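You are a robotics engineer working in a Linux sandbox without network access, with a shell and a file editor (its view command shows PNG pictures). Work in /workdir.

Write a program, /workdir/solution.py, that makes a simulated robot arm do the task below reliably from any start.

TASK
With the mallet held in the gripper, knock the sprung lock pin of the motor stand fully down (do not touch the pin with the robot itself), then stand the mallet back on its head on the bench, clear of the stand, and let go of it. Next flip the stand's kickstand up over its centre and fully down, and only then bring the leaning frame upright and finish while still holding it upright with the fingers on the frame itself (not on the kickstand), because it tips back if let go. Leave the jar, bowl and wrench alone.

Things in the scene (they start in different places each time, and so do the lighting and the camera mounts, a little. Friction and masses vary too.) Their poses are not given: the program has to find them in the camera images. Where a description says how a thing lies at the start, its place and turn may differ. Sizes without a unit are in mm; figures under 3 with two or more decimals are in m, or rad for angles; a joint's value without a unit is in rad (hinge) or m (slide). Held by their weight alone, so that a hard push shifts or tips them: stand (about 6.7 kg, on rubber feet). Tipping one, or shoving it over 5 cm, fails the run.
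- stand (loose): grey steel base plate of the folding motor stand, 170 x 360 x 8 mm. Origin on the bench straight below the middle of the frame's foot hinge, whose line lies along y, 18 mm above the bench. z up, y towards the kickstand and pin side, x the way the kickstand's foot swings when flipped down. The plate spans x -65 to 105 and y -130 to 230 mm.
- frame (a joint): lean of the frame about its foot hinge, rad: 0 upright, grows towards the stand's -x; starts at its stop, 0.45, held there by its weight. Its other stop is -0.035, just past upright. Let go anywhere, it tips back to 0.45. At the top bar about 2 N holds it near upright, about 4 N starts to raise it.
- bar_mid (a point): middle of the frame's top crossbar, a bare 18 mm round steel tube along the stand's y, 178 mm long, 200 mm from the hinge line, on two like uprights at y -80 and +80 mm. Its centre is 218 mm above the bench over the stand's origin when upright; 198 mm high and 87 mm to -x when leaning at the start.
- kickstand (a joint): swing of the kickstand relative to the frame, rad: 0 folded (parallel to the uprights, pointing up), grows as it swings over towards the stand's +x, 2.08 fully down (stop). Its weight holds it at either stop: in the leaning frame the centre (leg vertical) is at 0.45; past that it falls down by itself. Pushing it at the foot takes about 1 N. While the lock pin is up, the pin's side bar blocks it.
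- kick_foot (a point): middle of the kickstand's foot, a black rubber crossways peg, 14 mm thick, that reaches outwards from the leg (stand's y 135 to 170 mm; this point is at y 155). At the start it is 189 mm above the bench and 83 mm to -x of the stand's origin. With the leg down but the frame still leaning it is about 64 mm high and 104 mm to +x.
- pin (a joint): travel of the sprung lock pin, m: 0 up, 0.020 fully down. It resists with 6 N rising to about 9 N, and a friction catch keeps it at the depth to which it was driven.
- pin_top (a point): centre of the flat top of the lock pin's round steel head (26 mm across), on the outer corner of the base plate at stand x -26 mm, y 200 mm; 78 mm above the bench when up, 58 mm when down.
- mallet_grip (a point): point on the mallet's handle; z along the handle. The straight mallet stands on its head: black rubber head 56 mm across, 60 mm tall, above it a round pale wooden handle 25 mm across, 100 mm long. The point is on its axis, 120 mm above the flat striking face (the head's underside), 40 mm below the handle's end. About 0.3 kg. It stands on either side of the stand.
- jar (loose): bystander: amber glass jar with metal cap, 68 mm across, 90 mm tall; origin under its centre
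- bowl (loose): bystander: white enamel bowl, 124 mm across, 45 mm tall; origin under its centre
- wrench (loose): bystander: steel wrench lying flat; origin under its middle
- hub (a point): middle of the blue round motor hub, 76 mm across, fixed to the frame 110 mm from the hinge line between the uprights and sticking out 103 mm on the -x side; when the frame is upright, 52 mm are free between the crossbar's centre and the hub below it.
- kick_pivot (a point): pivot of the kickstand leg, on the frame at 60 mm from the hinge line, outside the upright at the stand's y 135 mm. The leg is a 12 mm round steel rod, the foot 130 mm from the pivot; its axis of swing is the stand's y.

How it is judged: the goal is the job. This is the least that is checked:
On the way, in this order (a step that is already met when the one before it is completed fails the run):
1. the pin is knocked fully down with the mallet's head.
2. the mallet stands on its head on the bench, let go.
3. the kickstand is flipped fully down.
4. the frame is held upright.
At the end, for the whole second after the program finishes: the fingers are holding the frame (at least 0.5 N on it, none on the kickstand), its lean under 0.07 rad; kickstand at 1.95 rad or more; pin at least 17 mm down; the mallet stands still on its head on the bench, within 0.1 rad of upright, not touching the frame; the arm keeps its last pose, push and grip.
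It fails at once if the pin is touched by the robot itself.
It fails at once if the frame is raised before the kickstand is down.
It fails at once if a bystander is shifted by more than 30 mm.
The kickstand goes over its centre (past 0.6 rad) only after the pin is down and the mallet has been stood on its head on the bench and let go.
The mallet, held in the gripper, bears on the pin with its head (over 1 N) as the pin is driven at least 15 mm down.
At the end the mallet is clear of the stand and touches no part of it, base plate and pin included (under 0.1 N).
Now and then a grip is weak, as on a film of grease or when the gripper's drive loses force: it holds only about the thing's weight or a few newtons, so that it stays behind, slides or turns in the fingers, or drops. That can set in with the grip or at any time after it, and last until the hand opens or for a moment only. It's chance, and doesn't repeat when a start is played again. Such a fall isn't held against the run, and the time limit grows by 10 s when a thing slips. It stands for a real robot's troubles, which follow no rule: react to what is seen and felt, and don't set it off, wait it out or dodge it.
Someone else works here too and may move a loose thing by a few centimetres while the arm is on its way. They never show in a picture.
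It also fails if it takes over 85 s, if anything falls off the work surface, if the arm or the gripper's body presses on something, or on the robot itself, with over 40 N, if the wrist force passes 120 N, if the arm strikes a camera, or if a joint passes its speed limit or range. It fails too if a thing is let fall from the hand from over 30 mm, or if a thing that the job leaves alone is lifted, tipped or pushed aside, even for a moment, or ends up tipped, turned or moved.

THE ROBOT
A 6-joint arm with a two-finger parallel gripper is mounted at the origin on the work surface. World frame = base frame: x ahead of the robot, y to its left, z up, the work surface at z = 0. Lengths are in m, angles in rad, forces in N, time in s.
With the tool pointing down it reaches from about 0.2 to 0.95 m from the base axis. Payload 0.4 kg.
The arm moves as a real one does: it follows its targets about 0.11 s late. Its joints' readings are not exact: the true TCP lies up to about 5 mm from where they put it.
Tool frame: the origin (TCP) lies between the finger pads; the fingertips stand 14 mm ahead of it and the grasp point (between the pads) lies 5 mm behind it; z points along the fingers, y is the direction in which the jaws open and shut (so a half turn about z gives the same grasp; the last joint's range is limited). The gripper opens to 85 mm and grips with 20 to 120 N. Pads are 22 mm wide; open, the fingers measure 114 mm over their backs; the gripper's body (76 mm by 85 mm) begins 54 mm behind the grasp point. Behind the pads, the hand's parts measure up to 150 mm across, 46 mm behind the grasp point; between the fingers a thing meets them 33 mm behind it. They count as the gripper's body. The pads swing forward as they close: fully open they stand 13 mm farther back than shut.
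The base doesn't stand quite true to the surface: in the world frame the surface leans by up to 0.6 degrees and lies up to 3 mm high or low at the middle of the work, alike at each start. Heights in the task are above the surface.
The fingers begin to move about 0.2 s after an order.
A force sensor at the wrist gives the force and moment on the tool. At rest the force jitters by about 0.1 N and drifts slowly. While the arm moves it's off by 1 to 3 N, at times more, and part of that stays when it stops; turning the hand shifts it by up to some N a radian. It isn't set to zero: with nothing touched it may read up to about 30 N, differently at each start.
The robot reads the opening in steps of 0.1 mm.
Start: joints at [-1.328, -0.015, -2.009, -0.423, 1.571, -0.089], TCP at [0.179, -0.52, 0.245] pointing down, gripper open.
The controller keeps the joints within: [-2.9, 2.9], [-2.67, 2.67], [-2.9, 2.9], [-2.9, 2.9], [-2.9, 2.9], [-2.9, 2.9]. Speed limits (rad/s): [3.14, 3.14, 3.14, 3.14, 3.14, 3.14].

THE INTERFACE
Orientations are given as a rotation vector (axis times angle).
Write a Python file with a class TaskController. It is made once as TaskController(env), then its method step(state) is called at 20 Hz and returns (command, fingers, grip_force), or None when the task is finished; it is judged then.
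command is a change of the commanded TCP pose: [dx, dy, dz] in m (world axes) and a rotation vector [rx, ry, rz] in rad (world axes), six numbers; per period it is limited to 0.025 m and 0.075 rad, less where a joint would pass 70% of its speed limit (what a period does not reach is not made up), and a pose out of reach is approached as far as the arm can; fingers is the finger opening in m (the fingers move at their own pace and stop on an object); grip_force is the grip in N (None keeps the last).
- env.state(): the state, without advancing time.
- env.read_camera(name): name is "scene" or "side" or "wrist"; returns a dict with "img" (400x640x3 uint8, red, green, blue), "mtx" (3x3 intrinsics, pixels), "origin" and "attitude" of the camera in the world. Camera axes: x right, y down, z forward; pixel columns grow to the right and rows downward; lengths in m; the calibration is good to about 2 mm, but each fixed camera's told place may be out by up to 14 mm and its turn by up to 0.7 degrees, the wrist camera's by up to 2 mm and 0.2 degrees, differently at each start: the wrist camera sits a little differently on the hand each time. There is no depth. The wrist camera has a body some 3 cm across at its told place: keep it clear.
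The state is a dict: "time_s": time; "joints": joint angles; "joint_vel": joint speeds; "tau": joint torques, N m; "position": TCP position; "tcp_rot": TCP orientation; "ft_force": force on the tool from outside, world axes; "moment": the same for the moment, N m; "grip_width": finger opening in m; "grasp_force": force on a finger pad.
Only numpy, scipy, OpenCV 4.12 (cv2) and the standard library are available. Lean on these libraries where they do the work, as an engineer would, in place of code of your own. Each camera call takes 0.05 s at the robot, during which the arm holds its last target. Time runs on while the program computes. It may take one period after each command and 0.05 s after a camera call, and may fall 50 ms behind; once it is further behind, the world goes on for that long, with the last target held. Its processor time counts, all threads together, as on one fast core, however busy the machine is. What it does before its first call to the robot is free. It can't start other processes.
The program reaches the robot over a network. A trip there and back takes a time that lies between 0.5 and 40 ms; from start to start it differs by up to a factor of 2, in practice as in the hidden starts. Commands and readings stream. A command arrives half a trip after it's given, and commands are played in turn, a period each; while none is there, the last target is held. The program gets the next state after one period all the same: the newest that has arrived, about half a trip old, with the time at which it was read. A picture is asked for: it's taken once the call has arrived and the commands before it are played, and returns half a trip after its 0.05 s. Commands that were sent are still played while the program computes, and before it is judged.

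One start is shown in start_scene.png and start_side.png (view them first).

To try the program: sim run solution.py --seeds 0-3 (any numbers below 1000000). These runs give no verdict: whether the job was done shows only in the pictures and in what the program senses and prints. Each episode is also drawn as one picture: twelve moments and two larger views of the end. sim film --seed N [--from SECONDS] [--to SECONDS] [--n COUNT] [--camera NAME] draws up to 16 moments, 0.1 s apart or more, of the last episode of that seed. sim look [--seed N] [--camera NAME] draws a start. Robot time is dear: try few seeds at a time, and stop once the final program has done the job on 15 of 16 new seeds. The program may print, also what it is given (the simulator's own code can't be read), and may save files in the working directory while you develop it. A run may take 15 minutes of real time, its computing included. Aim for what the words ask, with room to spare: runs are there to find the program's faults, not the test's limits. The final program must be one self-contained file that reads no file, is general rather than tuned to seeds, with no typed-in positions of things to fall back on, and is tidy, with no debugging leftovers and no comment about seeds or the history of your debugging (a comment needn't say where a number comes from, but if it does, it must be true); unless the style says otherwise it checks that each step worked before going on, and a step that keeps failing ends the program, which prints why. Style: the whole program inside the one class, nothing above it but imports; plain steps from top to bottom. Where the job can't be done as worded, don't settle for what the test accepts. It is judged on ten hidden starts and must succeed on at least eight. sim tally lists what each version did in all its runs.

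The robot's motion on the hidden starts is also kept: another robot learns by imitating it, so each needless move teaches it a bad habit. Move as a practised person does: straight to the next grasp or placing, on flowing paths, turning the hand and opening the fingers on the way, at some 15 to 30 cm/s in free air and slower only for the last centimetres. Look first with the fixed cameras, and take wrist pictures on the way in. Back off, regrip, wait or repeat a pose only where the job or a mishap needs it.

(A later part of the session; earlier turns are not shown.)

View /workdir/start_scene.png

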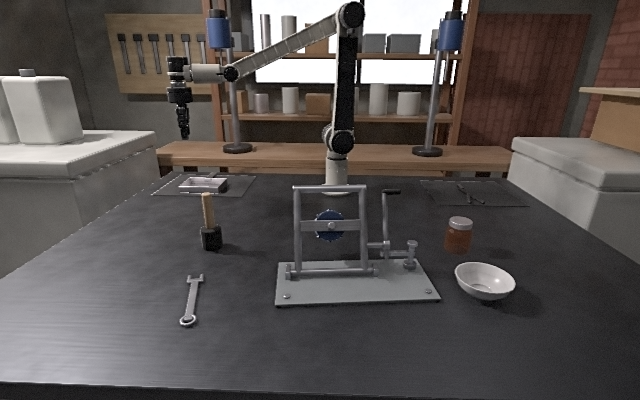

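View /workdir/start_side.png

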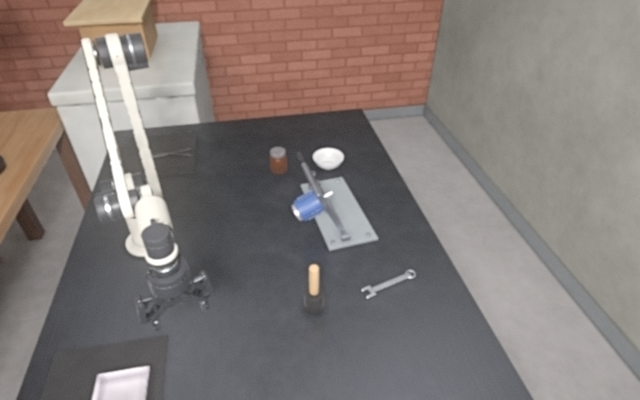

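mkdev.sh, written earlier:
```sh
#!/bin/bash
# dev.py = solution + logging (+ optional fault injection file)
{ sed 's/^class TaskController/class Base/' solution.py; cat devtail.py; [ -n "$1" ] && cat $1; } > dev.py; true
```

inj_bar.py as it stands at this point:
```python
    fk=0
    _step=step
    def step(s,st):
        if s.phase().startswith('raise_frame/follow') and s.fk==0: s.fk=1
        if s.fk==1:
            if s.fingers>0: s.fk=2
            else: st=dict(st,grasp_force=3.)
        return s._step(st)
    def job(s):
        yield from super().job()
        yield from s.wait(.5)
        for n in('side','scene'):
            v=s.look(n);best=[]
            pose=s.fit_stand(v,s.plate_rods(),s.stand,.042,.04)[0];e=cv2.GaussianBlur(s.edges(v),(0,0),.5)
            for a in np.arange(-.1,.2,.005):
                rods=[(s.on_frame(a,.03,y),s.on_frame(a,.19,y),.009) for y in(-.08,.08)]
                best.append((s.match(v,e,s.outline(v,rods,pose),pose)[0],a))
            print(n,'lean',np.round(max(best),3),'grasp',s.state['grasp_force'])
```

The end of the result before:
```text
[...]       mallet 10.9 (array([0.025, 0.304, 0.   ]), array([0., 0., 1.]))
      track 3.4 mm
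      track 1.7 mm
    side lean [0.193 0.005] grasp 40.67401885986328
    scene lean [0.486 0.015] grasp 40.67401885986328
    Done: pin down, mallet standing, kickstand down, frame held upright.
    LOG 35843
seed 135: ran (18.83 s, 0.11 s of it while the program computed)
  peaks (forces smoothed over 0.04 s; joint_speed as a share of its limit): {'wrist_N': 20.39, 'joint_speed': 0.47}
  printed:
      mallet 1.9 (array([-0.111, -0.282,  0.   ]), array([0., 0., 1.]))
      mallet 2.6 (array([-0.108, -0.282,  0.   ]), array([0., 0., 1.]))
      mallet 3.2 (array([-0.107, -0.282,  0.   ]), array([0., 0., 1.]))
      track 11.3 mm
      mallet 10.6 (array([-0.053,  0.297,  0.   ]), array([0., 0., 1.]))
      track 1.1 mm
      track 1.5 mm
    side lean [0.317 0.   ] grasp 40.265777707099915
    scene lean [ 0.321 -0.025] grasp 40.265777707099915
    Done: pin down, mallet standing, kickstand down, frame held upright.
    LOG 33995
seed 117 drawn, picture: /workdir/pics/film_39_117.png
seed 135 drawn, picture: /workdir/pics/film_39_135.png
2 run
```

```bash
cd /workdir; sed -i "s#s.phase().startswith('raise_frame/follow')#'raise_frame/follow' in s.phase()#" inj_bar.py; ./mkdev.sh inj_bar.py; sim run dev.py --seeds 136 | grep -v "mallet [0-9]\|track"; sim run solution.py --seeds 5000-5007
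```

```text
seed 136: ran (19.22 s, 0.08 s of it while the program computed)
  peaks (forces smoothed over 0.04 s; joint_speed as a share of its limit): {'wrist_N': 18.76, 'joint_speed': 0.42}; upsets: ['mallet was moved 29 mm at 1.7 s']
  printed:
    16.2 s: the grip on the crossbar gave; gripping it anew.
    side lean [0.181 0.02 ] grasp 40.98312199115753
    scene lean [0.531 0.05 ] grasp 40.98312199115753
    Done: pin down, mallet standing, kickstand down, frame held upright.
    LOG 35319
seed 136 drawn, picture: /workdir/pics/film_40_136.png
1 run
seed 5000: ran (19.13 s, 0.11 s of it while the program computed)
  peaks (forces smoothed over 0.04 s; joint_speed as a share of its limit): {'wrist_N': 19.62, 'joint_speed': 0.43}; upsets: ['mallet was moved 32 mm at 3.1 s']
  printed:
    Done: pin down, mallet standing, kickstand down, frame held upright.
seed 5001: ran (17.76 s, 0.12 s of it while the program computed)
  peaks (forces smoothed over 0.04 s; joint_speed as a share of its limit): {'wrist_N': 17.58, 'joint_speed': 0.41}
  printed:
    Done: pin down, mallet standing, kickstand down, frame held upright.
seed 5002: ran (18.57 s, 0.09 s of it while the program computed)
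  peaks (forces smoothed over 0.04 s; joint_speed as a share of its limit): {'wrist_N': 22.38, 'joint_speed': 0.43}; upsets: ['mallet was moved 31 mm at 3.3 s']
  printed:
    Done: pin down, mallet standing, kickstand down, frame held upright.
seed 5003: ran (19.75 s, 0.1 s of it while the program computed)
  peaks (forces smoothed over 0.04 s; joint_speed as a share of its limit): {'wrist_N': 18.35, 'joint_speed': 0.41}; upsets: ['mallet was moved 25 mm at 4.0 s']
  printed:
    Done: pin down, mallet standing, kickstand down, frame held upright.
seed 5004: ran (17.83 s, 0.08 s of it while the program computed)
  peaks (forces smoothed over 0.04 s; joint_speed as a share of its limit): {'wrist_N': 18.23, 'joint_speed': 0.45}
  printed:
    Done: pin down, mallet standing, kickstand down, frame held upright.
seed 5005: ran (17.81 s, 0.1 s of it while the program computed)
  peaks (forces smoothed over 0.04 s; joint_speed as a share of its limit): {'wrist_N': 19.22, 'joint_speed': 0.43}
  printed:
    Done: pin down, mallet standing, kickstand down, frame held upright.
seed 5006: ran (18.49 s, 0.11 s of it while the program computed)
  peaks (forces smoothed over 0.04 s; joint_speed as a share of its limit): {'wrist_N': 19.06, 'joint_speed': 0.51}
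  printed:
    Done: pin down, mallet standing, kickstand down, frame held upright.
seed 5007: ran (22.0 s, 0.1 s of it while the program computed)
  peaks (forces smoothed over 0.04 s; joint_speed as a share of its limit): {'wrist_N': 17.15, 'joint_speed': 0.41}
  printed:
    6.6 s: the mallet slides in the fingers; gripping it anew.
    Done: pin down, mallet standing, kickstand down, frame held upright.
seed 5000 drawn, picture: /workdir/pics/film_48_5000.png
seed 5001 drawn, picture: /workdir/pics/film_48_5001.png
seed 5002 drawn, picture: /workdir/pics/film_48_5002.png
seed 5003 drawn, picture: /workdir/pics/film_48_5003.png
seed 5004 drawn, picture: /workdir/pics/film_48_5004.png
seed 5005 drawn, picture: /workdir/pics/film_48_5005.png
seed 5006 drawn, picture: /workdir/pics/film_48_5006.png
seed 5007 drawn, picture: /workdir/pics/film_48_5007.png
8 run
```

```bash
cd /workdir; sim run solution.py --seeds 5008-5015; python3 - <<'E'
import cv2,glob,numpy as np
for j,r in enumerate((range(5000,5008),range(5008,5016))):
    ims=[]
    for s in r:
        im=cv2.imread(sorted(glob.glob(f'pics/film_*_{s}.png'))[-1])
        a=cv2.resize(im[500:650,970:1170],(480,360),interpolation=cv2.INTER_CUBIC);b=cv2.resize(im[790:1030,760:1080],(480,360),interpolation=cv2.INTER_CUBIC)
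        cv2.putText(a,str(s),(5,25),0,.8,(0,255,255),2);ims.append(np.hstack([a,b]))
    cv2.imwrite(f'pics/end{j}.png',np.vstack([np.hstack(ims[i:i+2]) for i in range(0,8,2)]))
E
```

View /workdir/pics/end0.png

View /workdir/pics/end1.png

```text
seed 5008: ran (17.86 s, 0.11 s of it while the program computed)
  peaks (forces smoothed over 0.04 s; joint_speed as a share of its limit): {'wrist_N': 19.22, 'joint_speed': 0.43}
  printed:
    Done: pin down, mallet standing, kickstand down, frame held upright.
seed 5009: ran (17.96 s, 0.11 s of it while the program computed)
  peaks (forces smoothed over 0.04 s; joint_speed as a share of its limit): {'wrist_N': 13.17, 'joint_speed': 0.44}; upsets: ['mallet was moved 29 mm at 1.4 s']
  printed:
    Done: pin down, mallet standing, kickstand down, frame held upright.
seed 5010: ran (22.25 s, 0.11 s of it while the program computed)
  peaks (forces smoothed over 0.04 s; joint_speed as a share of its limit): {'wrist_N': 19.19, 'joint_speed': 0.44}; upsets: ['mallet was moved 34 mm at 3.7 s']
  printed:
    7.2 s: the mallet slides in the fingers; gripping it anew.
    Done: pin down, mallet standing, kickstand down, frame held upright.
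seed 5011: ran (18.02 s, 0.11 s of it while the program computed)
  peaks (forces smoothed over 0.04 s; joint_speed as a share of its limit): {'wrist_N': 19.74, 'joint_speed': 0.41}
  printed:
    Done: pin down, mallet standing, kickstand down, frame held upright.
seed 5012: ran (18.02 s, 0.09 s of it while the program computed)
  peaks (forces smoothed over 0.04 s; joint_speed as a share of its limit): {'wrist_N': 19.29, 'joint_speed': 0.44}
  printed:
    Done: pin down, mallet standing, kickstand down, frame held upright.
seed 5013: ran (18.59 s, 0.1 s of it while the program computed)
  peaks (forces smoothed over 0.04 s; joint_speed as a share of its limit): {'wrist_N': 19.18, 'joint_speed': 0.43}; upsets: ['mallet was moved 25 mm at 3.8 s']
  printed:
    Done: pin down, mallet standing, kickstand down, frame held upright.
seed 5014: ran (18.57 s, 0.1 s of it while the program computed)
  peaks (forces smoothed over 0.04 s; joint_speed as a share of its limit): {'wrist_N': 18.38, 'joint_speed': 0.44}
  printed:
    Done: pin down, mallet standing, kickstand down, frame held upright.
seed 5015: ran (20.48 s, 0.1 s of it while the program computed)
  peaks (forces smoothed over 0.04 s; joint_speed as a share of its limit): {'wrist_N': 19.25, 'joint_speed': 0.41}; upsets: ['mallet was moved 31 mm at 4.1 s']
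  printed:
    Done: pin down, mallet standing, kickstand down, frame held upright.
seed 5008 drawn, picture: /workdir/pics/film_56_5008.png
seed 5009 drawn, picture: /workdir/pics/film_56_5009.png
seed 5010 drawn, picture: /workdir/pics/film_56_5010.png
seed 5011 drawn, picture: /workdir/pics/film_56_5011.png
seed 5012 drawn, picture: /workdir/pics/film_56_5012.png
seed 5013 drawn, picture: /workdir/pics/film_56_5013.png
seed 5014 drawn, picture: /workdir/pics/film_56_5014.png
seed 5015 drawn, picture: /workdir/pics/film_56_5015.png
8 run
```

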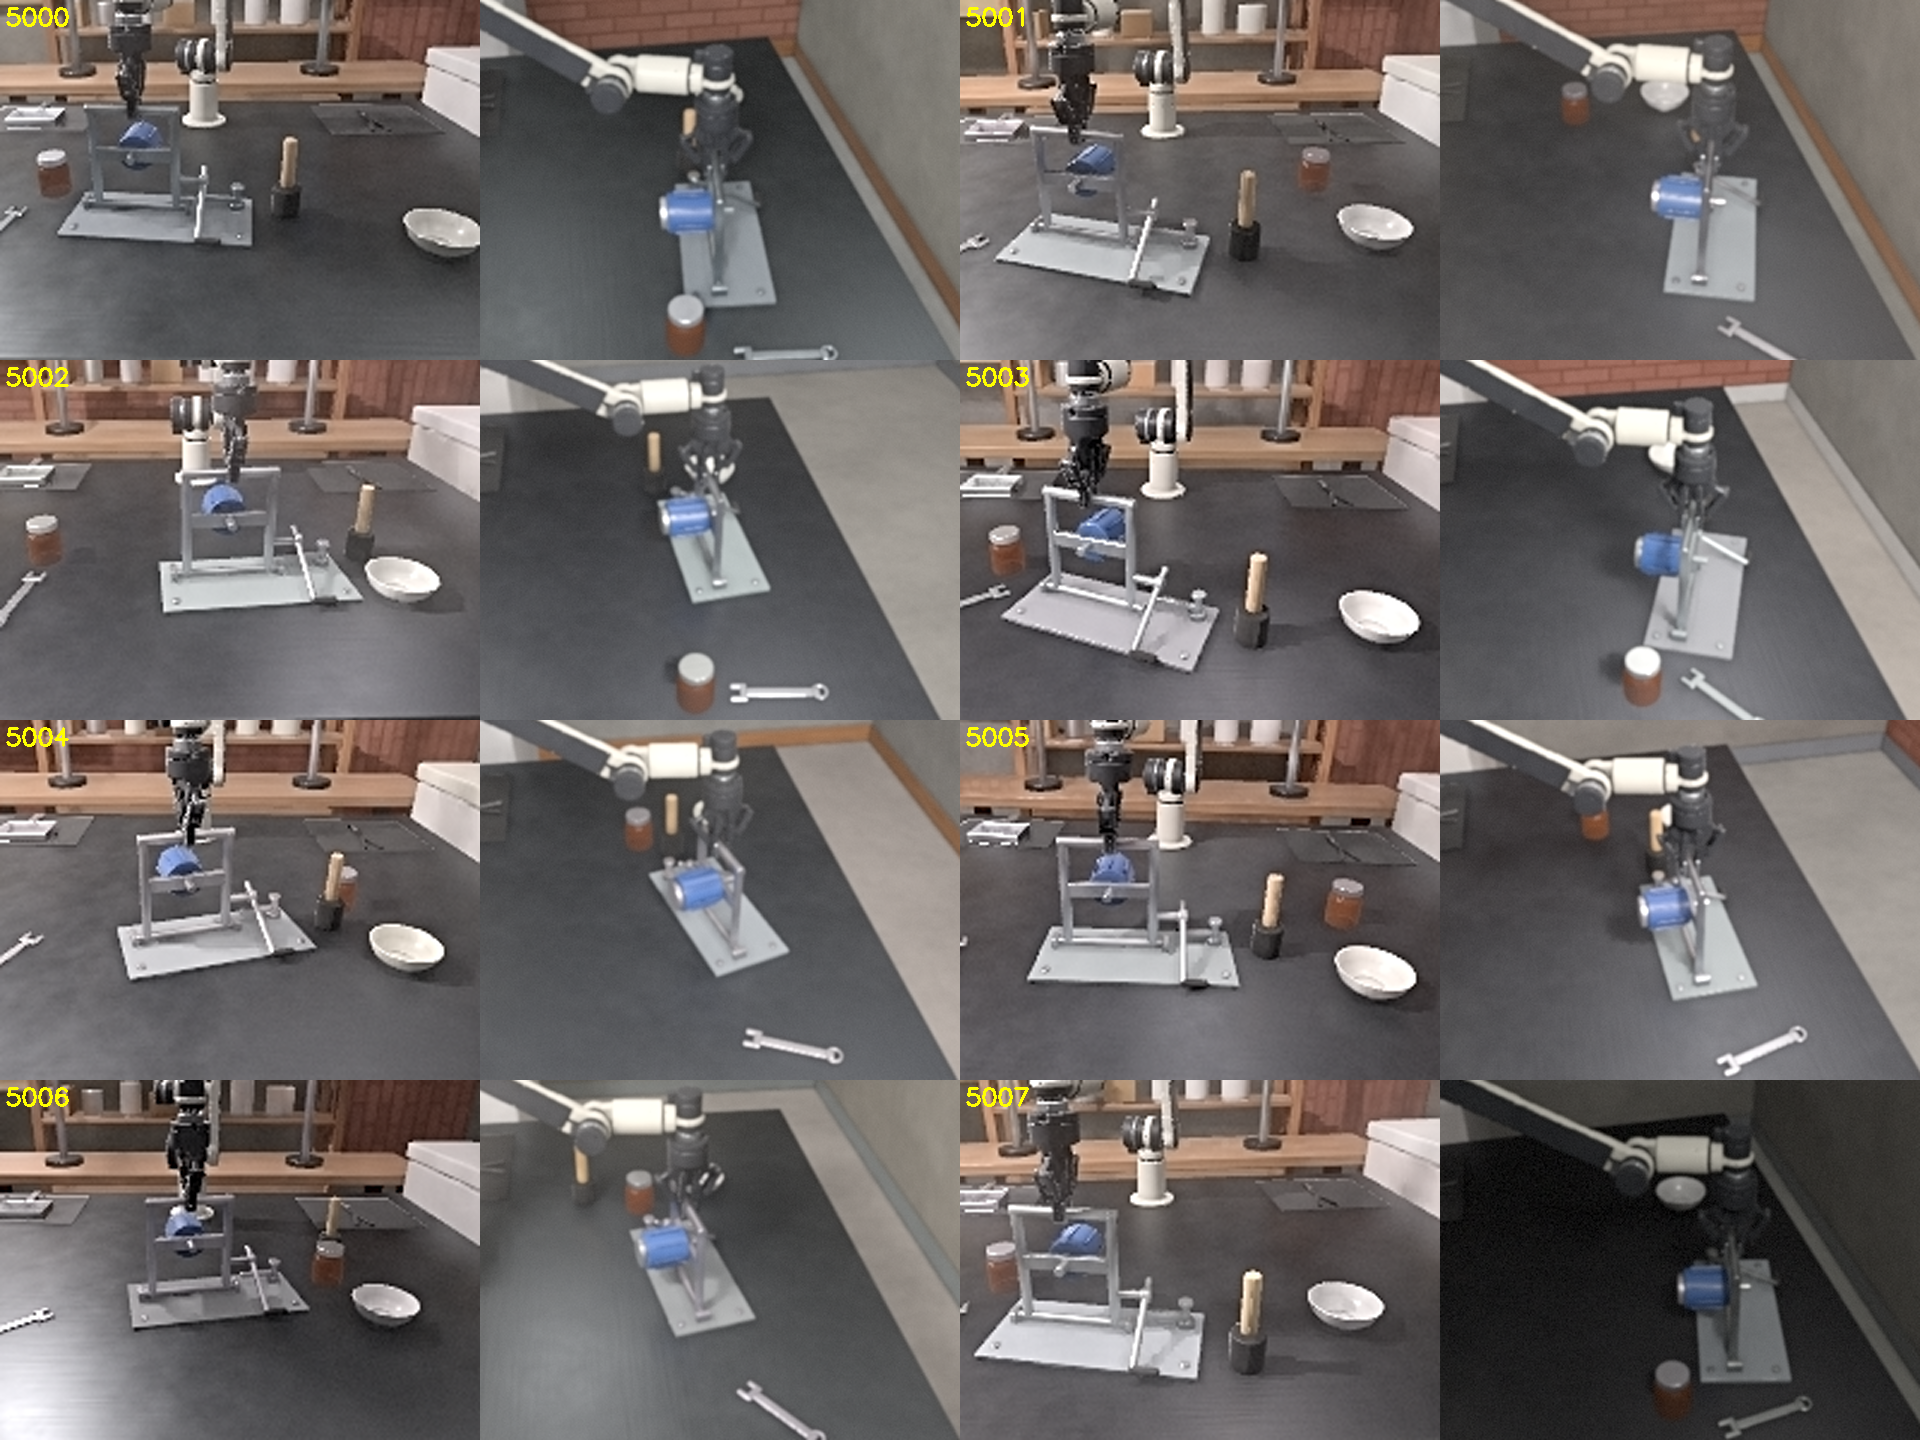

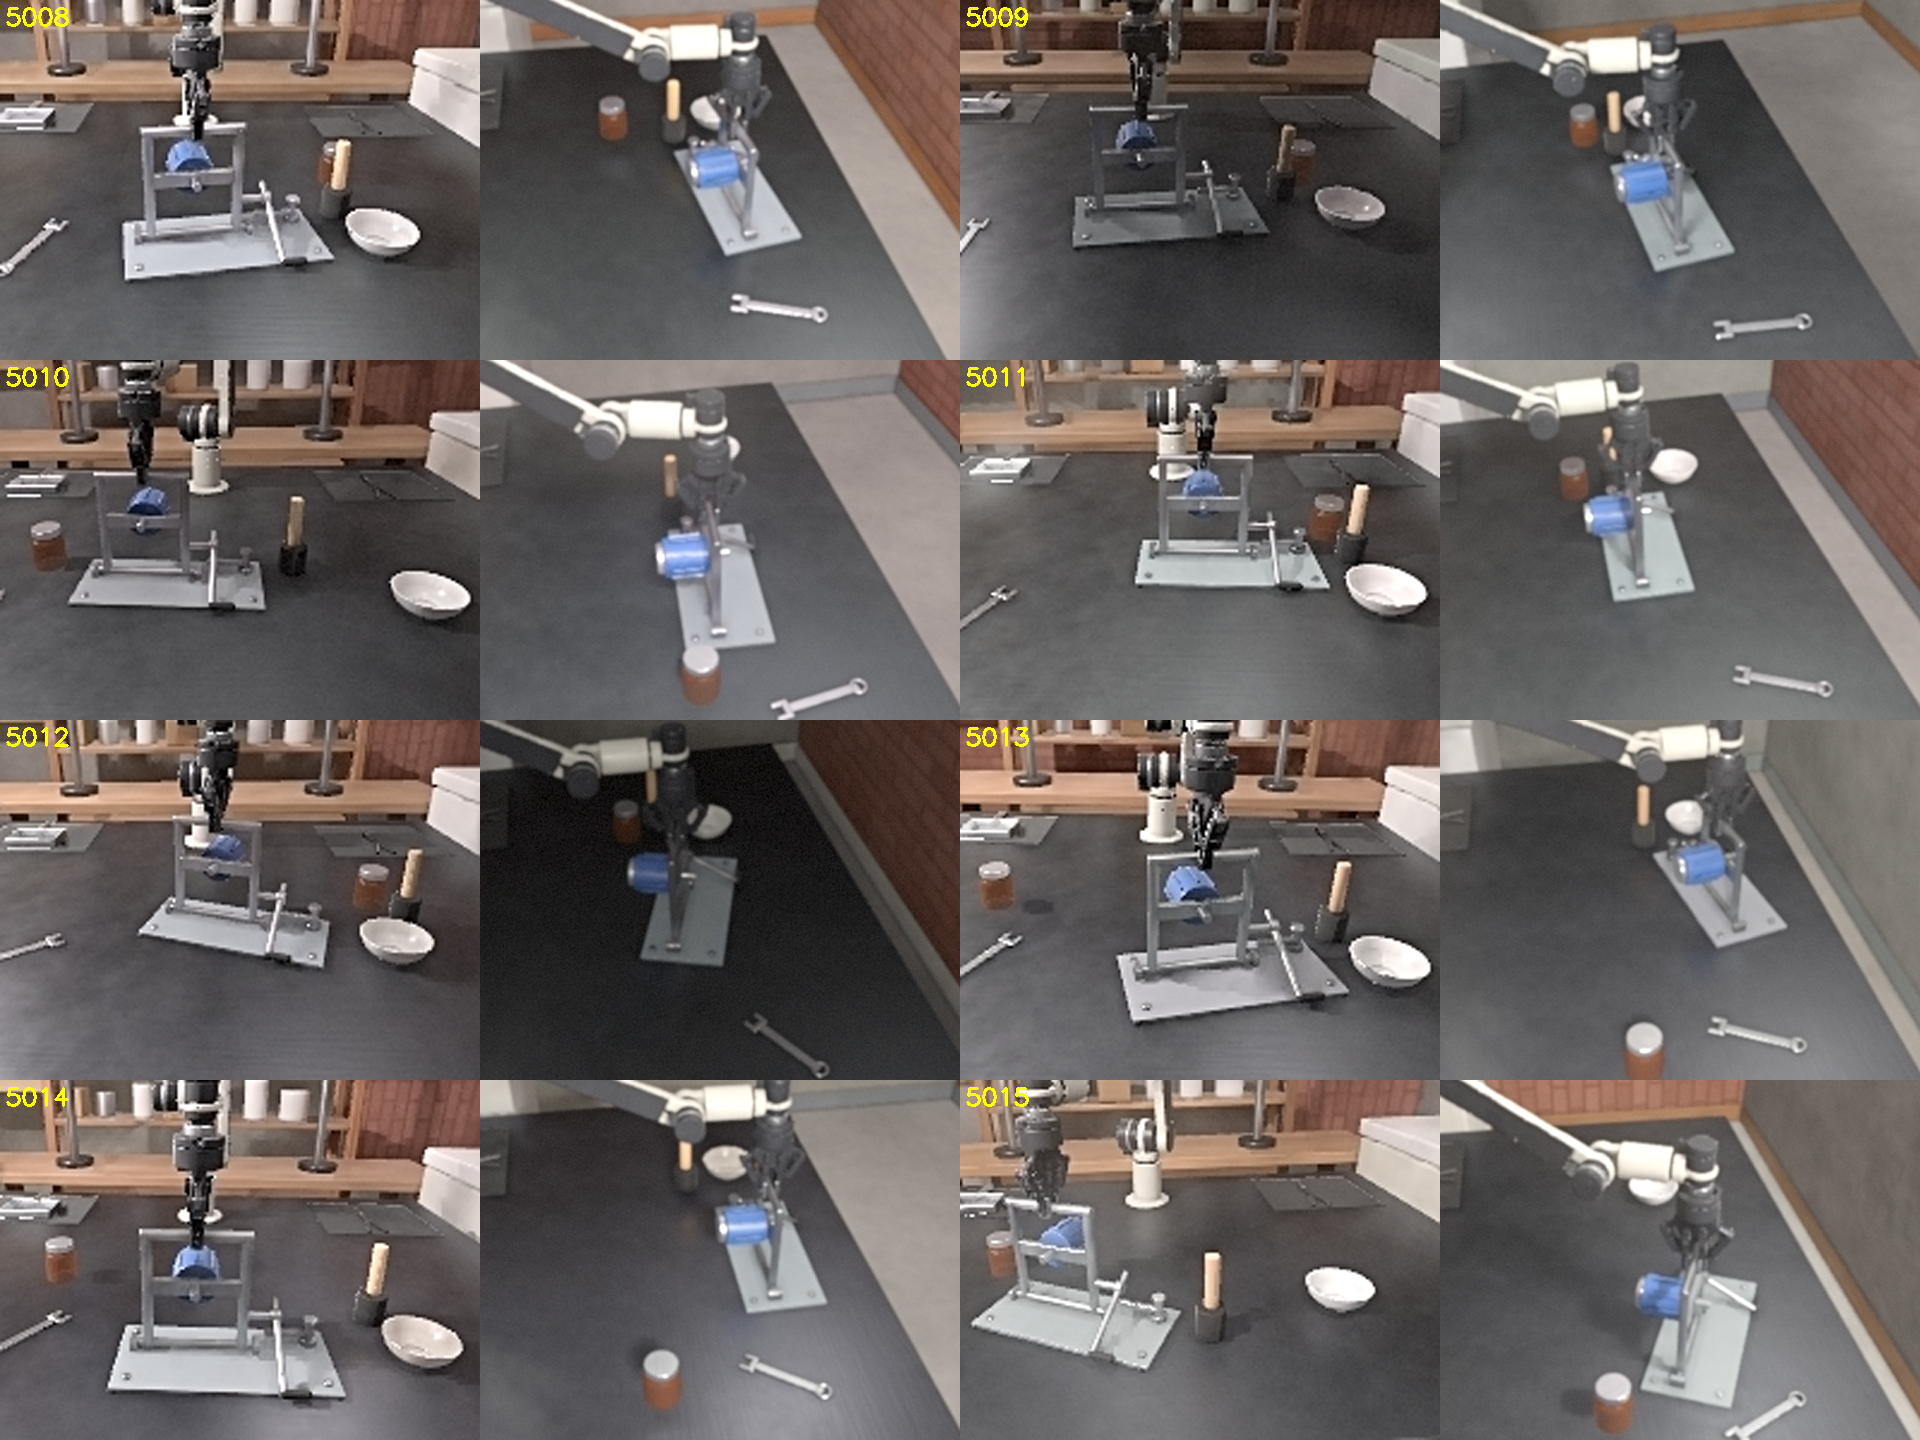

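```bash
cd /workdir; f=$(sim film --seed 5007 --from 6.1 --to 12.5 --n 16 --camera scene | grep -o '/workdir/[^ ]*png'); cp $f pics/z.png; sim tally; grep -n "open(\|seed\|print(" solution.py
```

View /workdir/pics/z.png

```text
versions 1-1: 12 runs
version 2, hover.py: 2 runs, on seeds 2,7; peak wrist force 2 N, highest fall 0 mm, largest shift of a thing to be left alone 0 mm
version 3, dev.py: 2 runs, on seeds 3,10; peak wrist force 17 N, highest fall 0 mm, largest shift of a thing to be left alone 0 mm
version 4, dev.py: 4 runs, on seeds 20-23; peak wrist force 24 N, highest fall 0 mm, largest shift of a thing to be left alone 0 mm
version 5, dev.py: 2 runs, on seeds 30-31; peak wrist force 20 N, highest fall 12 mm, largest shift of a thing to be left alone 0 mm
version 6, dev.py: 3 runs, on seeds 119,132-133; peak wrist force 21 N, highest fall 0 mm, largest shift of a thing to be left alone 0 mm
version 7, dev.py: 2 runs, on seeds 100,104; peak wrist force 23 N, highest fall 71 mm, largest shift of a thing to be left alone 0 mm
version 8, dev.py: 3 runs, on seeds 100-101,110; peak wrist force 70 N, highest fall 83 mm, largest shift of a thing to be left alone 0 mm
version 9, dev.py: 1 runs, on seeds 100; peak wrist force 22 N, highest fall 73 mm, largest shift of a thing to be left alone 0 mm
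version 10, dev.py: 6 runs, on seeds 200-205; peak wrist force 21 N, highest fall 0 mm, largest shift of a thing to be left alone 0 mm
version 11, dev.py: 2 runs, on seeds 117,135; peak wrist force 20 N, highest fall 0 mm, largest shift of a thing to be left alone 0 mm
version 12, dev.py: 1 runs, on seeds 136; peak wrist force 19 N, highest fall 0 mm, largest shift of a thing to be left alone 0 mm
version 13, solution.py as it stands: 16 runs, on seeds 5000-5015; peak wrist force 22 N, highest fall 0 mm, largest shift of a thing to be left alone 0 mm
77:            print("Done: pin down, mallet standing, kickstand down, frame held upright.")
79:            print(f"Stopped: {why}.")
107:        print(f"{self.state['time_s']:.1f} s: {text}.")
```

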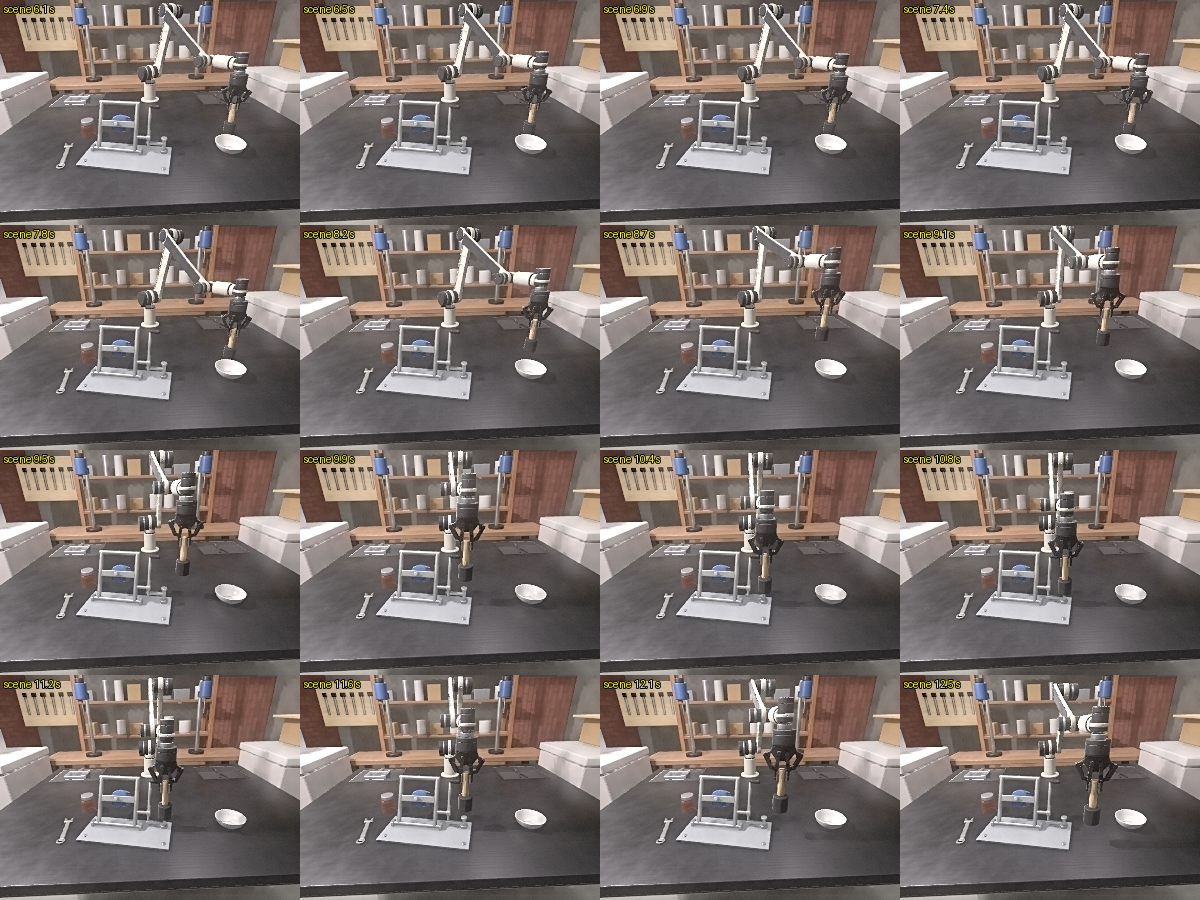

